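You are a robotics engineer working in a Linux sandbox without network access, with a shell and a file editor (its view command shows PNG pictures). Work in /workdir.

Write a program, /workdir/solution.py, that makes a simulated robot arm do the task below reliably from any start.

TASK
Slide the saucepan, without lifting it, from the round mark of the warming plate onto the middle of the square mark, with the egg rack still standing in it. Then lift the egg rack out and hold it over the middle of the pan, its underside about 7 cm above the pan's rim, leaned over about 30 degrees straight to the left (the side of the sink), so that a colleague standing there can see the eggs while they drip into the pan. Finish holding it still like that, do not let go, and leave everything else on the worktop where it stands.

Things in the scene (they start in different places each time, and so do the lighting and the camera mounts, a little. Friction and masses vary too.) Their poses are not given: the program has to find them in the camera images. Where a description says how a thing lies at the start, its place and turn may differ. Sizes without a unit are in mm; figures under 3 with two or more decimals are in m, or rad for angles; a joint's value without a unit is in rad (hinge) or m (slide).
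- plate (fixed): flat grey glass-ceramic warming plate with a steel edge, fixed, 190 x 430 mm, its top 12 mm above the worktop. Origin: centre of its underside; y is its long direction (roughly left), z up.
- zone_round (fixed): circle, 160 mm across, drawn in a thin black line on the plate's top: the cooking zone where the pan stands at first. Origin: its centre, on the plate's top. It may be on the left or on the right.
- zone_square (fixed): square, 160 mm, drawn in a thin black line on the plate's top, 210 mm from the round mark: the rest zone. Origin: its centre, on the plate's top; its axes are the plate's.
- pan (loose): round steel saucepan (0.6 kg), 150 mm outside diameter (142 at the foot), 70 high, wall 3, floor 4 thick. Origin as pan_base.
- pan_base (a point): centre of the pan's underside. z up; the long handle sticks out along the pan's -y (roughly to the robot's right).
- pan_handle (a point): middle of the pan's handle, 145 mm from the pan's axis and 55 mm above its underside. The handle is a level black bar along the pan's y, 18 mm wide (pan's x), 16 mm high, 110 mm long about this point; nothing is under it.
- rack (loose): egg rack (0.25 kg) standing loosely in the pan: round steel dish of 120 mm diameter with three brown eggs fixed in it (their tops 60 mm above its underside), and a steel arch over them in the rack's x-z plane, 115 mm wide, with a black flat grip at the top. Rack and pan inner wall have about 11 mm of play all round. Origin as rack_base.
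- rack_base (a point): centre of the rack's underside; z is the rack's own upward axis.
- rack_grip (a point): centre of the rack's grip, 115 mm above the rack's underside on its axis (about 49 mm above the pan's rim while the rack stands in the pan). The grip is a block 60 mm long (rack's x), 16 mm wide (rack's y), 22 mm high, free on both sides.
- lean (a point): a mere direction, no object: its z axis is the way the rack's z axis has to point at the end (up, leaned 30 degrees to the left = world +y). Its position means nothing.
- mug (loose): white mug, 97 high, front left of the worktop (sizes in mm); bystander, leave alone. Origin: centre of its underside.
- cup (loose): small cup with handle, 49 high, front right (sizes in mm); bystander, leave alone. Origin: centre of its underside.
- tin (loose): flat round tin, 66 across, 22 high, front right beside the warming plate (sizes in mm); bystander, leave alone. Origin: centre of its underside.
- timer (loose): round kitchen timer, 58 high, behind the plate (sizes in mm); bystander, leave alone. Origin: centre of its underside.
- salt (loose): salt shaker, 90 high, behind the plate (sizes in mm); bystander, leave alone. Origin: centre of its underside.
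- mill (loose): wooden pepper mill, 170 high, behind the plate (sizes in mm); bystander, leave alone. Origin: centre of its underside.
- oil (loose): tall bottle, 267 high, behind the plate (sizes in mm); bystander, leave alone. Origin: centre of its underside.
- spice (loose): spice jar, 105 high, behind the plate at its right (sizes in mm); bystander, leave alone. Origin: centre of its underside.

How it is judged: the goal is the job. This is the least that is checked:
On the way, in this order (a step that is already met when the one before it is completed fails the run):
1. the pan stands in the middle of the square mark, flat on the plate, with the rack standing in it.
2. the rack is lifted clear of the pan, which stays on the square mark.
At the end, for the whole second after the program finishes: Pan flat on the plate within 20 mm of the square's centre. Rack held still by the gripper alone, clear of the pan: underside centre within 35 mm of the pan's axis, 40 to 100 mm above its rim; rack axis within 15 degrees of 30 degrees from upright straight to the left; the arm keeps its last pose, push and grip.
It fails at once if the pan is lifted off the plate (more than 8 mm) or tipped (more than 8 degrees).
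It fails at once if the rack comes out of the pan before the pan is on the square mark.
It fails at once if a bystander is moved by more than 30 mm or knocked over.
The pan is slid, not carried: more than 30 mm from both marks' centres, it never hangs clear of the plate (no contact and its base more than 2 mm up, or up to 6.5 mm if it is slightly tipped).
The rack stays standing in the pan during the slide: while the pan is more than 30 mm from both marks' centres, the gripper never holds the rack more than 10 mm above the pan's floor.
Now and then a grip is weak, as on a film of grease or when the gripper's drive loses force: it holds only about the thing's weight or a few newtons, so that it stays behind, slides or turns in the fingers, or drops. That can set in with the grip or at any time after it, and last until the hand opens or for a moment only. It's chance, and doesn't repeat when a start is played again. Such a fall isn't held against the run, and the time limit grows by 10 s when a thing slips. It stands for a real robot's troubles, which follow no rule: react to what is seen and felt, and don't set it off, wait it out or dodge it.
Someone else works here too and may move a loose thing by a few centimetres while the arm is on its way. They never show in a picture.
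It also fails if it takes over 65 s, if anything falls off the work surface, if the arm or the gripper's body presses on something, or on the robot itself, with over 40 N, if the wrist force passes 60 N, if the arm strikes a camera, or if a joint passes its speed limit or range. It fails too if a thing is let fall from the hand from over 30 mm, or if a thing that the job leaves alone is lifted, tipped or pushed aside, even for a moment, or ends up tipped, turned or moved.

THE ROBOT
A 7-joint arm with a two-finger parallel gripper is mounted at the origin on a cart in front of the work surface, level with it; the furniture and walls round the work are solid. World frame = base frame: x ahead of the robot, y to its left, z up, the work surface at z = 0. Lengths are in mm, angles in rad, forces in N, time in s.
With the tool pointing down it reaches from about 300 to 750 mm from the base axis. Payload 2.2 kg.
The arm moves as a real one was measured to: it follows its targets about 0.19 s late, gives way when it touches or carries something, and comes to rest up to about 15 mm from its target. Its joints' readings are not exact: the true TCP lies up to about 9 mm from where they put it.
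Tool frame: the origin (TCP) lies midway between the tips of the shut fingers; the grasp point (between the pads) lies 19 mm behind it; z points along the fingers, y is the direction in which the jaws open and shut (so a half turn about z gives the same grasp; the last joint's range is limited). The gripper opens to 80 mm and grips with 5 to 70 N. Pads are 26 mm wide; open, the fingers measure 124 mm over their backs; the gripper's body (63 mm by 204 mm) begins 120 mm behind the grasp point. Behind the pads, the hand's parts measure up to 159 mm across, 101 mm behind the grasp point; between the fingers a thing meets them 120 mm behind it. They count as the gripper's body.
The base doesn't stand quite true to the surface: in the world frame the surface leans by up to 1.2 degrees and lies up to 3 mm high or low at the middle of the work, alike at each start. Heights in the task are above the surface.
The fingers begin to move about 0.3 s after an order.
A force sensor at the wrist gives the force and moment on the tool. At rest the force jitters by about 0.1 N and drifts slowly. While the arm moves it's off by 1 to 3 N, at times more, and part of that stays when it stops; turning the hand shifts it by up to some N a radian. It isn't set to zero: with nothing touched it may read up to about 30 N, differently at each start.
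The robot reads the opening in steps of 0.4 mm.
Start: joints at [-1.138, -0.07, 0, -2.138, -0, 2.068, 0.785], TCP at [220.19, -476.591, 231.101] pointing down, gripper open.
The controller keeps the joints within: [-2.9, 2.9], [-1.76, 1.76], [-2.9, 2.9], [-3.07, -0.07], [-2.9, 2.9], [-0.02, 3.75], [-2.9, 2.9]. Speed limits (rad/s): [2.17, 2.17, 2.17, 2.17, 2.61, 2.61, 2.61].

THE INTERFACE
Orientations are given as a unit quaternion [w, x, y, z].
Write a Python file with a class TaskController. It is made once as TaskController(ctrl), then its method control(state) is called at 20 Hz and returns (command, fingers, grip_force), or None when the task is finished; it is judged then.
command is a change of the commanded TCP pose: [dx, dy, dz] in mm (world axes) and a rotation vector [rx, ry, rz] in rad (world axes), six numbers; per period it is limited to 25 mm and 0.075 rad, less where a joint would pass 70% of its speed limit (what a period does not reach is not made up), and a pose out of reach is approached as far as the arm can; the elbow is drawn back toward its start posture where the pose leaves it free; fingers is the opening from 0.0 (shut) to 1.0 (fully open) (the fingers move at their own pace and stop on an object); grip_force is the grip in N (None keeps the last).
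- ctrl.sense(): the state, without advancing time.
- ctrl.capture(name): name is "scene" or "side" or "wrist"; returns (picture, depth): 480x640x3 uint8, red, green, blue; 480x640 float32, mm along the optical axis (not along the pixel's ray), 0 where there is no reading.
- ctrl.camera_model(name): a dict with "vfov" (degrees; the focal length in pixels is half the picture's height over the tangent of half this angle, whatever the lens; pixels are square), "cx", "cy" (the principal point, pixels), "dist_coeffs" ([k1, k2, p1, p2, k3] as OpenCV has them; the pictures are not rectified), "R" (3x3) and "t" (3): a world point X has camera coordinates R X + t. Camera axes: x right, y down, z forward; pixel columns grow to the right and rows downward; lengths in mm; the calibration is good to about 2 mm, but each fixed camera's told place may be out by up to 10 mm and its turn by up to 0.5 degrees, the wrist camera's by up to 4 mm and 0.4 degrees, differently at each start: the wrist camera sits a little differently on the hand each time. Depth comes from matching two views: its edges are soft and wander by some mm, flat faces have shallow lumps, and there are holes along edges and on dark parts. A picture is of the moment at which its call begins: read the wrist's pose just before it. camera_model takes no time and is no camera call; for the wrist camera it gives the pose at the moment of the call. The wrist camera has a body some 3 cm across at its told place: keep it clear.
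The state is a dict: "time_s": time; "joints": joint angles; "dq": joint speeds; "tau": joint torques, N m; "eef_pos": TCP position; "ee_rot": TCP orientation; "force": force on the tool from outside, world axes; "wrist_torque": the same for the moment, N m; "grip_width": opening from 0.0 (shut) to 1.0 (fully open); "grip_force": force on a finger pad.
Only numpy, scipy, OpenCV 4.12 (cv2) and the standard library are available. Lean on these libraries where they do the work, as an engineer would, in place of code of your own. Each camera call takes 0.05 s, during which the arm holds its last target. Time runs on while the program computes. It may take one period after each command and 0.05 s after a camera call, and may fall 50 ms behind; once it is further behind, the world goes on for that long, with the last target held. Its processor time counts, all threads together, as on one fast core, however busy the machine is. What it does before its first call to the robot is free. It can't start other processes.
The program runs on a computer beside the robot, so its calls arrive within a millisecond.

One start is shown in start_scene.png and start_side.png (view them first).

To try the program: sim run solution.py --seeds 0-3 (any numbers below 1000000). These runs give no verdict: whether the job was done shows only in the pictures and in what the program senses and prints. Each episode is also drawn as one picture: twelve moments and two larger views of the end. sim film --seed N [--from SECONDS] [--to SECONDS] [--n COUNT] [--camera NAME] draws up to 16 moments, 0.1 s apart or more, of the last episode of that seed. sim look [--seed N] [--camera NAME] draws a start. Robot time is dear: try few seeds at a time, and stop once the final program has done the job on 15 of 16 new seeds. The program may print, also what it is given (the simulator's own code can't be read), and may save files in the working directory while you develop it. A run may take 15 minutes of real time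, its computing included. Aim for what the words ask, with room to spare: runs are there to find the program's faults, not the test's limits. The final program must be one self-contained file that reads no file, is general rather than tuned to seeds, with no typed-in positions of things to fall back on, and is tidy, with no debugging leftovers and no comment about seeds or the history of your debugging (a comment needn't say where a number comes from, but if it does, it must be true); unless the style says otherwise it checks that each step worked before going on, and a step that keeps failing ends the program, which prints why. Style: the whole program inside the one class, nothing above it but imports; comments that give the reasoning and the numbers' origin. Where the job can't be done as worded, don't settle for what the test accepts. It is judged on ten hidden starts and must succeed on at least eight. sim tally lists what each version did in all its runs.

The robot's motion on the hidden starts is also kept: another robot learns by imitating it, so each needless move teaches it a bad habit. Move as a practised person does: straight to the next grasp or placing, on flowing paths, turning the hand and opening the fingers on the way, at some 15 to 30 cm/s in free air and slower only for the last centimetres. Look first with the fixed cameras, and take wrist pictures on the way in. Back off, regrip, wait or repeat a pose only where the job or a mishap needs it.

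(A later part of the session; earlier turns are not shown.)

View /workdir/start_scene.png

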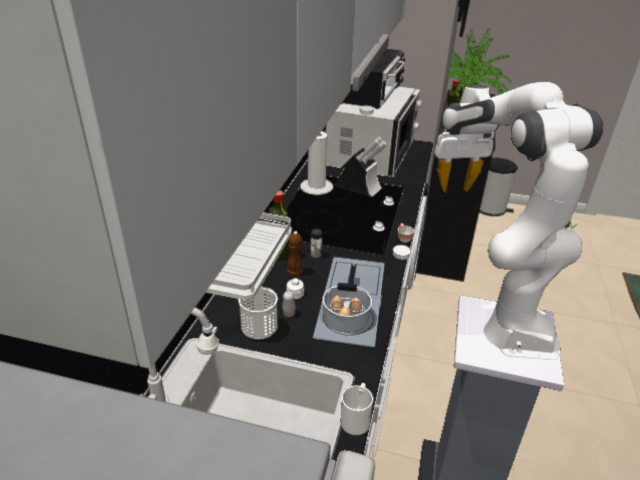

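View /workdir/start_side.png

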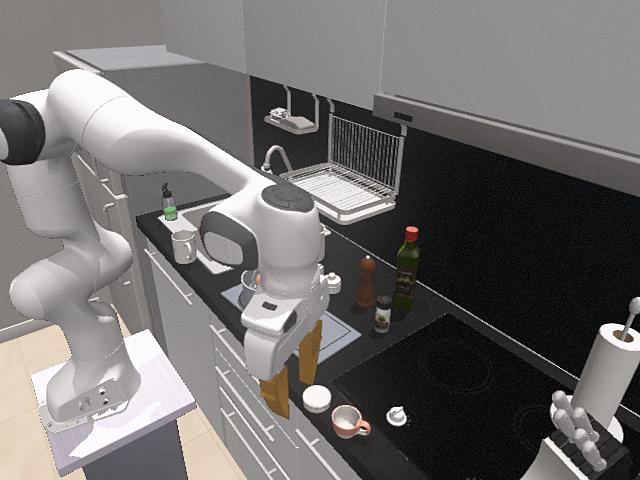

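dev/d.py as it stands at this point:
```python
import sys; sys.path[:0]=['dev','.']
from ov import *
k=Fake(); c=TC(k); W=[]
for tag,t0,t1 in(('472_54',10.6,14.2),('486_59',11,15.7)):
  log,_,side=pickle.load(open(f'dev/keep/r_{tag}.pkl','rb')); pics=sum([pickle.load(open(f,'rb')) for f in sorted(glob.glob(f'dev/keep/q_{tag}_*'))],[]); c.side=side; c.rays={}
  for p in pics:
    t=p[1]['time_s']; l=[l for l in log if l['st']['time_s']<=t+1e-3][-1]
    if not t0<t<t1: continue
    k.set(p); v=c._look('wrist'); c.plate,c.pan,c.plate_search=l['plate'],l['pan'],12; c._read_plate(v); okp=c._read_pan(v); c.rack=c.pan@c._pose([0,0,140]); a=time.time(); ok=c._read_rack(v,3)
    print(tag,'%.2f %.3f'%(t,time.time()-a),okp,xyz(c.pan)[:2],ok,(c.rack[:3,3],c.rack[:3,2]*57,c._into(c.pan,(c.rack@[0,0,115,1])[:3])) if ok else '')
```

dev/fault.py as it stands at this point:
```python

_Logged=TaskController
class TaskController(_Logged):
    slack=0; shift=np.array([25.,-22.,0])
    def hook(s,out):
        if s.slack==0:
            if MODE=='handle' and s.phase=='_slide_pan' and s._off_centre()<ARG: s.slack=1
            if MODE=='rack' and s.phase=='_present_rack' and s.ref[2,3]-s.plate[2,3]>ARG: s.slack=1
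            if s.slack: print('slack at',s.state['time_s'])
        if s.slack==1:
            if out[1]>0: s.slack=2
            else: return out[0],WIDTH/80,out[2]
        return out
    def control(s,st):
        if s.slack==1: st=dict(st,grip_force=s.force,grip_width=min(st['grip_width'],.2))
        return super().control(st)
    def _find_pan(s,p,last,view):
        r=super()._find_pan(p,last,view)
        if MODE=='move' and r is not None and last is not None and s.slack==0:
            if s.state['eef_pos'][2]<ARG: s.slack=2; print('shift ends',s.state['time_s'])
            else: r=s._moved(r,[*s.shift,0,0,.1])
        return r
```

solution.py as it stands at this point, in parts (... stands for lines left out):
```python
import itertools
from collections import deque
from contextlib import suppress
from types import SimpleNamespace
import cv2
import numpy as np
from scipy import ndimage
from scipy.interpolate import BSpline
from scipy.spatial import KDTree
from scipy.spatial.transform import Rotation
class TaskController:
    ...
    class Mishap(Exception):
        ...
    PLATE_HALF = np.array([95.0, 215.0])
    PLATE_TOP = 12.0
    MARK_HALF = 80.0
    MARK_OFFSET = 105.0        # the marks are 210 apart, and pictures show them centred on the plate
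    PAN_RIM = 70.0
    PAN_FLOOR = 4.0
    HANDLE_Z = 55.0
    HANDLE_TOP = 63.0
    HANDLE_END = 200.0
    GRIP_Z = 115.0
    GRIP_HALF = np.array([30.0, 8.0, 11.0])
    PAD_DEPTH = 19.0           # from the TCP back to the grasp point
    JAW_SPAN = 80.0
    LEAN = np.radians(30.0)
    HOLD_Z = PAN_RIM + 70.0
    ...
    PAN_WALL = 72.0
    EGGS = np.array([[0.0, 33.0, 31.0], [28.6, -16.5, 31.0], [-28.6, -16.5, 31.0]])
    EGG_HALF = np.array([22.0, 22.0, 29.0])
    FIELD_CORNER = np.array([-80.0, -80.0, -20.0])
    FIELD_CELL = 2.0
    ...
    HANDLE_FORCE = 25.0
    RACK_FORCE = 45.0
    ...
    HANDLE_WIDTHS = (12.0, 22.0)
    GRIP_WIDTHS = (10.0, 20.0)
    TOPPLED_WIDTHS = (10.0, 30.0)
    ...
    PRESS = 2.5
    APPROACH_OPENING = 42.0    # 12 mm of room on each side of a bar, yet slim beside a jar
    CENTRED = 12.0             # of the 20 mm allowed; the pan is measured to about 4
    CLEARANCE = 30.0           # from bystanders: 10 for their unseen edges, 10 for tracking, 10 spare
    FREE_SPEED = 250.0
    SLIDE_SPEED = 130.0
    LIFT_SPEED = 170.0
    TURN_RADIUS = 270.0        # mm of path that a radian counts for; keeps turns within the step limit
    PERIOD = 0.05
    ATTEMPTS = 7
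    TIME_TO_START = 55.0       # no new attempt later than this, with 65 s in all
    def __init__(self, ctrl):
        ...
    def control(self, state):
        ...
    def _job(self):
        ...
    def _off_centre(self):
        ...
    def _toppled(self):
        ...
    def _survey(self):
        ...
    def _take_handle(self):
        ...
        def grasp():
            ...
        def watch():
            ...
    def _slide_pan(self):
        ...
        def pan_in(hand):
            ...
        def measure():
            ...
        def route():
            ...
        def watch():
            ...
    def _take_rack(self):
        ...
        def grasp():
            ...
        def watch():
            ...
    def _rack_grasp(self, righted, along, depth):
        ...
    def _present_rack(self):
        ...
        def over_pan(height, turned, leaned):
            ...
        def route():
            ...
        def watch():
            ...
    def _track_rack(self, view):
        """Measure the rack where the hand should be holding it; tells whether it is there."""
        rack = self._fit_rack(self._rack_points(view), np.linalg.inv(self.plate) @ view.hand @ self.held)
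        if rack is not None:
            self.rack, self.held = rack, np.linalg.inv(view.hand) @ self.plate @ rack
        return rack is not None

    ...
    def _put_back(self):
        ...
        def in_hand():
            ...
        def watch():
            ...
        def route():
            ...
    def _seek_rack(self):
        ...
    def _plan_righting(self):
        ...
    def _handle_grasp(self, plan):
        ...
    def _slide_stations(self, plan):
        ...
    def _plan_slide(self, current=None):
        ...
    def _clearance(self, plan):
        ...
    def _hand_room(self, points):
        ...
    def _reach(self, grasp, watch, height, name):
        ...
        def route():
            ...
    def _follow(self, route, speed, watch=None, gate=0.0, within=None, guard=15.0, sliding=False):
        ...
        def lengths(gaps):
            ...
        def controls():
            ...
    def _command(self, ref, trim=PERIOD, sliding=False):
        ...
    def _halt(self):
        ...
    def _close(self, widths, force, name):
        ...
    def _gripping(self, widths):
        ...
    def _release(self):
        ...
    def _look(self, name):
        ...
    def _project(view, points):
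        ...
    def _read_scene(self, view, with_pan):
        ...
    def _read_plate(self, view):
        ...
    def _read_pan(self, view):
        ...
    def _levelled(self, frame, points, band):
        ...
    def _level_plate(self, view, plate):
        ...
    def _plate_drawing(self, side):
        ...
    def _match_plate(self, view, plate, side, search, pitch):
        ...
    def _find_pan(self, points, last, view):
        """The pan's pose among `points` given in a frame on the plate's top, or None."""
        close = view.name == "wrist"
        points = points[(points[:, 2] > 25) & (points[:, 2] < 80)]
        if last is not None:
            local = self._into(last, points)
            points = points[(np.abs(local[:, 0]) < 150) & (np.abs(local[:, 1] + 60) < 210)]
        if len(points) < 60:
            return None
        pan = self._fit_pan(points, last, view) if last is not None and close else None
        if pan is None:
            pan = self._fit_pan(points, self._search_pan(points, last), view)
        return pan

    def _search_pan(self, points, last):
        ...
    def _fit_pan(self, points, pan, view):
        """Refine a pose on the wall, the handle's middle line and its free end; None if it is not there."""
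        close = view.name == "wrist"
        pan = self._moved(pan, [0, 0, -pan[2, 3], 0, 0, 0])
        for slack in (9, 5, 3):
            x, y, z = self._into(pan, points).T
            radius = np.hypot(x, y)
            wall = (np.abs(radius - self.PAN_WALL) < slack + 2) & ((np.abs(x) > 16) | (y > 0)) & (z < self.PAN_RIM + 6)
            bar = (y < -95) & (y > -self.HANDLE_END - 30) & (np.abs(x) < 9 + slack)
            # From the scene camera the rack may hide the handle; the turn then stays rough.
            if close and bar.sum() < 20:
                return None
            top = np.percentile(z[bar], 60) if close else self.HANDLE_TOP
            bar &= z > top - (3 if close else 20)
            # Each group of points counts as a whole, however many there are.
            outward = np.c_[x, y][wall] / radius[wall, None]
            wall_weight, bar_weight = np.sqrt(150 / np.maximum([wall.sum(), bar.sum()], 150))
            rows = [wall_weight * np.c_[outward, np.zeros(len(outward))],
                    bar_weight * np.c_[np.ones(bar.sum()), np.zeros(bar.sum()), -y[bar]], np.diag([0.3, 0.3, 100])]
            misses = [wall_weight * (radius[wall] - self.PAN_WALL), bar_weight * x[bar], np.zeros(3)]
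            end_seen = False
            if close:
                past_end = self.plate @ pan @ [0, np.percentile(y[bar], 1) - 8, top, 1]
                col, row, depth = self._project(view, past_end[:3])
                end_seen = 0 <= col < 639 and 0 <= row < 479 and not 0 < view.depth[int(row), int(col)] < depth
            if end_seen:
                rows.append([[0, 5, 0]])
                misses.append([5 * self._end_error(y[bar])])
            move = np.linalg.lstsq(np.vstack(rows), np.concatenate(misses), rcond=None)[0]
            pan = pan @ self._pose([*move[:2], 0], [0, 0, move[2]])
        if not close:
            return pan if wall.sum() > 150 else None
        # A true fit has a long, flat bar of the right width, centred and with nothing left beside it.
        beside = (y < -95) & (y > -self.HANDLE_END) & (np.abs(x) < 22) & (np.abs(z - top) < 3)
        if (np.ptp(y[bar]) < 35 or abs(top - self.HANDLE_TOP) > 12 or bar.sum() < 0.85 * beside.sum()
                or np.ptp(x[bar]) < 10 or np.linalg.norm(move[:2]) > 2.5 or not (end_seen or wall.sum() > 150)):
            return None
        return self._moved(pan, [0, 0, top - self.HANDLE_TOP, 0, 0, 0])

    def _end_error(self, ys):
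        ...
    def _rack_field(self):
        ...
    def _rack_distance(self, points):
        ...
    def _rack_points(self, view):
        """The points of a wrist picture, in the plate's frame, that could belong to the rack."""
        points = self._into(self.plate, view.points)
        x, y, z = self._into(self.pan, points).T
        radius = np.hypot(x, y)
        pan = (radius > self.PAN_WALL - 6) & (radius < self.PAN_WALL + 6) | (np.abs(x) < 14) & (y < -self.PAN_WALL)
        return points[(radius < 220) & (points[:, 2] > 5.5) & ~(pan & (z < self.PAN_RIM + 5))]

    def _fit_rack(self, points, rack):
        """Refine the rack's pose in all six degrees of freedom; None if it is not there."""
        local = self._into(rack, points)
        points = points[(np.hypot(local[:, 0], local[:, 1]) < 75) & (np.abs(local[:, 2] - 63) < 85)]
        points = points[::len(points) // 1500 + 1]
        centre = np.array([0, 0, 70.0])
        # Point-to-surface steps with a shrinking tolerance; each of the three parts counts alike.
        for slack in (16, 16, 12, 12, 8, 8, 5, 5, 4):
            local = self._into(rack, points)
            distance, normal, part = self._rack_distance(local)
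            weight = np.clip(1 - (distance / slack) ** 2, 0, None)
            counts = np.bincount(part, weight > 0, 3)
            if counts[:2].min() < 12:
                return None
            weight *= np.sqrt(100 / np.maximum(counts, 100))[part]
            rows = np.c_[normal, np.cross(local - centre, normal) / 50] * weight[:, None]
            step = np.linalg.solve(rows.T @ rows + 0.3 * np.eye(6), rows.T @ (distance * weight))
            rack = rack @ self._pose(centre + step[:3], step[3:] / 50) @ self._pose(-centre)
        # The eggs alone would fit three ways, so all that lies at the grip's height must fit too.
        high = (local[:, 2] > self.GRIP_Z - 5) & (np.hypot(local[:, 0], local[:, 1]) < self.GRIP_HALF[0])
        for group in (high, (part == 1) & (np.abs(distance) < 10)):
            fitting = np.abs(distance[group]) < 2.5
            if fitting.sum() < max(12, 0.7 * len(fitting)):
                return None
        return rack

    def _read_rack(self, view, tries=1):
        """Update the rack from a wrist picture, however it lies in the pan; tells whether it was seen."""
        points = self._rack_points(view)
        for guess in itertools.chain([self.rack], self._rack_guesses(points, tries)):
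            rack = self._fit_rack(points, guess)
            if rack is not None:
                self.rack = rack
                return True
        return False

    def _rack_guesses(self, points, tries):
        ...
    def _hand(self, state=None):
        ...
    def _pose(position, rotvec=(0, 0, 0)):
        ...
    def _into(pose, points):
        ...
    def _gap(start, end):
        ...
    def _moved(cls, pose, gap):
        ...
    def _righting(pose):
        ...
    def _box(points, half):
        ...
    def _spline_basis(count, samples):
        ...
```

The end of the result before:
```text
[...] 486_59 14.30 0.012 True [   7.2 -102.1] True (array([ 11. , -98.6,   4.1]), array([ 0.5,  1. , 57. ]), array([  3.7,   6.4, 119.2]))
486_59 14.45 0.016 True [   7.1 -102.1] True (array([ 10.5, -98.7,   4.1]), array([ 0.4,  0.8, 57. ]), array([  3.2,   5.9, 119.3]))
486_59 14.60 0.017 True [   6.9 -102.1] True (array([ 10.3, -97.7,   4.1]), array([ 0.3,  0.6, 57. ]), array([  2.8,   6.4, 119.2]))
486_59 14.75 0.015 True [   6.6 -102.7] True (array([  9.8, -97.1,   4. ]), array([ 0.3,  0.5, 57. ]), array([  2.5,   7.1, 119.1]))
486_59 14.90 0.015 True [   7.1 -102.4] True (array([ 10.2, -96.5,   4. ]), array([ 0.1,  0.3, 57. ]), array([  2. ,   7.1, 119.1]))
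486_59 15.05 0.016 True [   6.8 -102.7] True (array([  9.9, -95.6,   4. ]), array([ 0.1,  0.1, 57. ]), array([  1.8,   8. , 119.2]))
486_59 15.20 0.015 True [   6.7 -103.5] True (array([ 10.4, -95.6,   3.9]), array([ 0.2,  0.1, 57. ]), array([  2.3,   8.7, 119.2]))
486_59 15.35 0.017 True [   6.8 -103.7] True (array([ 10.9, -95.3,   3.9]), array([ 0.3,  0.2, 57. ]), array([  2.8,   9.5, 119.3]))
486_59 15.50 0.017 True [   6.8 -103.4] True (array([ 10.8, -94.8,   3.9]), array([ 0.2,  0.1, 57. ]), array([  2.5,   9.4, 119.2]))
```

```bash
cd /workdir; cat >> dev/d.py <<'E'
    if ok:
        P=c._rack_points(v); P=P[np.linalg.norm(P[:,:2]-c.pan[:2,3],axis=1)<125]; L=c._into(c.rack,P); m=(np.hypot(L[:,0],L[:,1])<75)&(abs(L[:,2]-63)<85); d,_,part=c._rack_distance(L[m])
        print('      STAT %s %.2f all %.2f cyl %.2f'%(tag,t,(abs(d)<3.5).sum()/len(P),(abs(d)<3.5).mean()),[(int((part==i).sum()),round(float((abs(d[part==i])<3.5).mean()),2)) for i in range(3)])
E
python3 dev/d.py 2>/dev/null| grep STAT
```

```text
      STAT 472_54 10.70 all 0.90 cyl 0.90 [(187, 0.83), (845, 0.89), (633, 0.92)]
      STAT 472_54 10.85 all 0.89 cyl 0.89 [(137, 0.91), (357, 0.85), (441, 0.92)]
      STAT 472_54 10.90 all 0.82 cyl 0.86 [(131, 0.97), (377, 0.83), (353, 0.85)]
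      STAT 472_54 11.05 all 0.91 cyl 0.92 [(128, 0.95), (335, 0.87), (376, 0.95)]
      STAT 472_54 11.20 all 0.90 cyl 0.91 [(120, 0.96), (332, 0.86), (348, 0.93)]
      STAT 472_54 11.80 all 0.83 cyl 0.85 [(188, 0.94), (497, 0.85), (37, 0.43)]
      STAT 472_54 12.10 all 0.87 cyl 0.88 [(255, 0.92), (730, 0.88), (269, 0.85)]
      STAT 472_54 12.25 all 0.76 cyl 0.78 [(329, 0.82), (937, 0.8), (305, 0.66)]
      STAT 472_54 12.40 all 0.87 cyl 0.88 [(362, 0.9), (887, 0.88), (405, 0.85)]
      STAT 472_54 12.90 all 0.87 cyl 0.88 [(262, 0.88), (1121, 0.87), (427, 0.89)]
      STAT 472_54 13.05 all 0.84 cyl 0.84 [(210, 0.83), (1216, 0.82), (459, 0.9)]
      STAT 472_54 13.35 all 0.69 cyl 0.71 [(251, 0.76), (1087, 0.71), (232, 0.66)]
      STAT 486_59 11.05 all 0.90 cyl 0.91 [(471, 0.87), (654, 0.89), (638, 0.97)]
      STAT 486_59 11.45 all 0.31 cyl 0.64 [(175, 0.81), (287, 0.55), (15, 0.4)]
      STAT 486_59 11.50 all 0.31 cyl 0.64 [(155, 0.86), (305, 0.56), (18, 0.22)]
      STAT 486_59 11.65 all 0.94 cyl 0.94 [(210, 0.97), (439, 0.91), (442, 0.97)]
      STAT 486_59 11.80 all 0.93 cyl 0.93 [(133, 0.95), (424, 0.9), (431, 0.96)]
      STAT 486_59 11.95 all 0.91 cyl 0.93 [(130, 0.92), (406, 0.9), (419, 0.96)]
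      STAT 486_59 12.10 all 0.92 cyl 0.94 [(183, 0.93), (347, 0.93), (413, 0.95)]
      STAT 486_59 12.25 all 0.88 cyl 0.91 [(202, 0.96), (337, 0.85), (424, 0.93)]
      STAT 486_59 12.40 all 0.89 cyl 0.91 [(213, 0.93), (342, 0.83), (464, 0.96)]
      STAT 486_59 12.55 all 0.87 cyl 0.89 [(229, 0.9), (393, 0.83), (511, 0.94)]
      STAT 486_59 12.70 all 0.89 cyl 0.91 [(199, 0.87), (519, 0.88), (529, 0.95)]
      STAT 486_59 12.85 all 0.88 cyl 0.90 [(228, 0.86), (606, 0.86), (590, 0.95)]
      STAT 486_59 13.40 all 0.90 cyl 0.91 [(287, 0.89), (679, 0.88), (516, 0.97)]
      STAT 486_59 13.55 all 0.89 cyl 0.91 [(328, 0.89), (672, 0.88), (562, 0.95)]
      STAT 486_59 13.70 all 0.91 cyl 0.92 [(359, 0.9), (625, 0.89), (557, 0.96)]
      STAT 486_59 13.85 all 0.90 cyl 0.91 [(395, 0.91), (516, 0.86), (640, 0.96)]
      STAT 486_59 14.00 all 0.89 cyl 0.90 [(361, 0.91), (439, 0.79), (667, 0.96)]
      STAT 486_59 14.15 all 0.90 cyl 0.91 [(317, 0.92), (428, 0.85), (605, 0.95)]
      STAT 486_59 14.30 all 0.90 cyl 0.92 [(296, 0.93), (406, 0.84), (577, 0.96)]
      STAT 486_59 14.45 all 0.91 cyl 0.92 [(295, 0.91), (395, 0.87), (589, 0.96)]
      STAT 486_59 14.60 all 0.90 cyl 0.91 [(325, 0.9), (429, 0.85), (610, 0.96)]
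      STAT 486_59 14.75 all 0.89 cyl 0.90 [(346, 0.9), (457, 0.82), (636, 0.96)]
      STAT 486_59 14.90 all 0.89 cyl 0.90 [(372, 0.9), (505, 0.84), (632, 0.94)]
      STAT 486_59 15.05 all 0.91 cyl 0.92 [(408, 0.89), (534, 0.9), (633, 0.96)]
      STAT 486_59 15.20 all 0.90 cyl 0.91 [(437, 0.89), (524, 0.88), (697, 0.96)]
      STAT 486_59 15.35 all 0.92 cyl 0.92 [(464, 0.9), (600, 0.89), (720, 0.96)]
      STAT 486_59 15.50 all 0.89 cyl 0.90 [(518, 0.89), (685, 0.87), (739, 0.94)]
```

```bash
cd /workdir; python3 - <<'E'
exec(open('dev/ed.py').read())
rep('''    def _fit_rack(self, points, rack):
        """Refine the rack's pose in all six degrees of freedom; None if it is not there."""''','''    def _fit_rack(self, points, rack, share):
        """Refine the rack's pose in six degrees of freedom; None unless `share` of its points fit."""''')
rep("""                return None
        return rack

    def _read_rack""","""                return None
        return rack if np.mean(np.abs(distance) < 3.5) > share else None

    def _read_rack""")
rep("""            rack = self._fit_rack(points, guess)
""","""            # The wires are not modelled: right poses fit 84% and more, wrong ones up to 78%.
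            rack = self._fit_rack(points, guess, 0.8)
""")
rep("np.linalg.inv(self.plate) @ view.hand @ self.held)\n","np.linalg.inv(self.plate) @ view.hand @ self.held, 0.7)\n")
save()
t=open('dev/fault.py').read()
t=t.replace("if s.slack: print('slack at',s.state['time_s'])","if s.slack: print('slack at',s.state['time_s']); s.t0=s.state['time_s']").replace("if out[1]>0: s.slack=2","if out[1]>0 or (MODE=='rack' and s.state['time_s']>s.t0+.45): s.slack=2")
open('dev/fault.py','w').write(t)
E
. dev/mk.sh; mk rack 110 19; mk rack 215 19; mk move 125 0; mk move 170 0; rm dev/r_* dev/q_*
(sim run dev/f_rack110.py --seeds 32; sim run dev/f_rack215.py --seeds 33,35,37; sim run dev/f_move125.py --seeds 36;  sim run dev/f_move170.py --seeds 31) | grep -v drawn
```

```text
seed 32: ran (15.73 s, 0.08 s of it while the program computed)
  peaks (forces smoothed over 0.04 s; joint_speed as a share of its limit): {'wrist_N': 4.77, 'joint_speed': 0.43}
  printed:
    slack at 8.9333
    10.4 s: the grip on the rack is lost
    Done: the pan is on the square mark and the rack is held leaned over it.
    527_-68 take_handle@0.0 close@2.6 slide_pan@3.2 release@5.2 take_rack@5.6 close@8.1 present_rack@8.7 put_back@9.4 release@9.8 take_rack@10.4 close@11.4 present_rack@12.1
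    side 1 plan 155.0 0 False 0 36
    pan off [2.1 9.6] rack [  6.6  -1.4 136.3] axis [ 0.2 29.7]
1 run
seed 33: stopped at 22.50 s: the program took too long in real time, or broke the connection (22.5 s, 0.05 s of it while the program computed)
  peaks (forces smoothed over 0.04 s; joint_speed as a share of its limit): {'wrist_N': 5.91, 'joint_speed': 0.53}
  printed:
    slack at 10.6
    11.8 s: the grip on the rack is lost
    Done: the pan is on the square mark and the rack is held leaned over it.
    486_59 take_handle@0.0 close@3.4 slide_pan@4.0 release@5.8 take_rack@6.2 close@8.8 present_rack@9.4 put_back@11.2 release@11.2 take_rack@11.8 close@13.9 put_back@14.6 release@17.4 take_rack@17.8 close@19.6 present_rack@20.2
    side -1 plan 135.0 0 False 0 84
    pan off [6.9 2.1] rack [  2.8  -0.3 138.3] axis [ 0.4 29.7]
    Exception ignored in: <_io.TextIOWrapper mode='rw' encoding='UTF-8'>
    Traceback (most recent call last):
    BrokenPipeError: [Errno 32] Broken pipe
seed 35: ran (24.29 s, 0.19 s of it while the program computed)
  peaks (forces smoothed over 0.04 s; joint_speed as a share of its limit): {'wrist_N': 6.97, 'joint_speed': 0.53}
  printed:
    slack at 10.4083
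    11.6 s: the grip on the rack is lost
    Done: the pan is on the square mark and the rack is held leaned over it.
    472_54 take_handle@0.0 close@2.9 slide_pan@3.5 release@5.5 take_rack@5.9 close@8.5 present_rack@9.1 put_back@11.0 release@11.0 take_rack@11.7 close@13.9 put_back@14.5 release@17.5 take_rack@18.0 close@19.9 present_rack@20.5
    side 1 plan 155.0 0 False 0 77
    pan off [0.7 8.6] rack [  6.7   5.7 133.2] axis [ 0.6 30.1]
seed 37: ran (26.07 s, 0.17 s of it while the program computed)
  peaks (forces smoothed over 0.04 s; joint_speed as a share of its limit): {'wrist_N': 17.7, 'joint_speed': 0.64}
  printed:
    slack at 10.5583
    11.9 s: the grip on the rack is lost
    17.4 s: the fingers did not get hold of the rack
    20.8 s: on the way to the rack, it has shifted
    21.4 s: on the way to the rack, the hand met an unexpected force
    22.9 s: on the way to the rack, the hand met an unexpected force
    23.3 s: on the way to the rack, the hand met an unexpected force
    24.6 s: on the way to the rack, the hand met an unexpected force
    Giving up: on the way to the rack, the hand met an unexpected force
    518_-62 take_handle@0.0 close@3.3 slide_pan@3.9 release@5.9 take_rack@6.3 close@8.8 present_rack@9.5 put_back@11.2 release@11.2 take_rack@14.0 close@15.7 release@16.9 take_rack@19.0 take_rack@20.9 take_rack@21.5 take_rack@23.0 take_rack@23.4
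    side -1 plan 135.0 0 False 0 34
    pan off [-13.6  45.2] rack [-8.5 42.1 61.6] axis [ 24.2 -63.8]
3 run
seed 36: ran (15.74 s, 0.44 s of it while the program computed)
  peaks (forces smoothed over 0.04 s; joint_speed as a share of its limit): {'wrist_N': 5.68, 'joint_speed': 0.43}
  printed:
    shift ends 3.075
    Done: the pan is on the square mark and the rack is held leaned over it.
    489_-8 take_handle@0.0 close@4.4 slide_pan@5.0 release@8.4 take_rack@8.8 close@11.4 present_rack@12.1
    side -1 plan 135.0 -30 True 0 -2
    pan off [5.2 0.5] rack [ -1.6  -3.1 142.5] axis [ 0.2 30.2]
1 run
seed 31: ran (12.98 s, 0.13 s of it while the program computed)
  peaks (forces smoothed over 0.04 s; joint_speed as a share of its limit): {'wrist_N': 5.32, 'joint_speed': 0.43}
  printed:
    shift ends 2.0833
    Done: the pan is on the square mark and the rack is held leaned over it.
    491_-24 take_handle@0.0 close@3.1 slide_pan@3.7 release@5.7 take_rack@6.1 close@8.6 present_rack@9.2
    side 1 plan 155.0 10 False 0 -4
    pan off [-1.3  8.1] rack [5.200e+00 1.000e-01 1.355e+02] axis [ 0.5 30.1]
1 run
```

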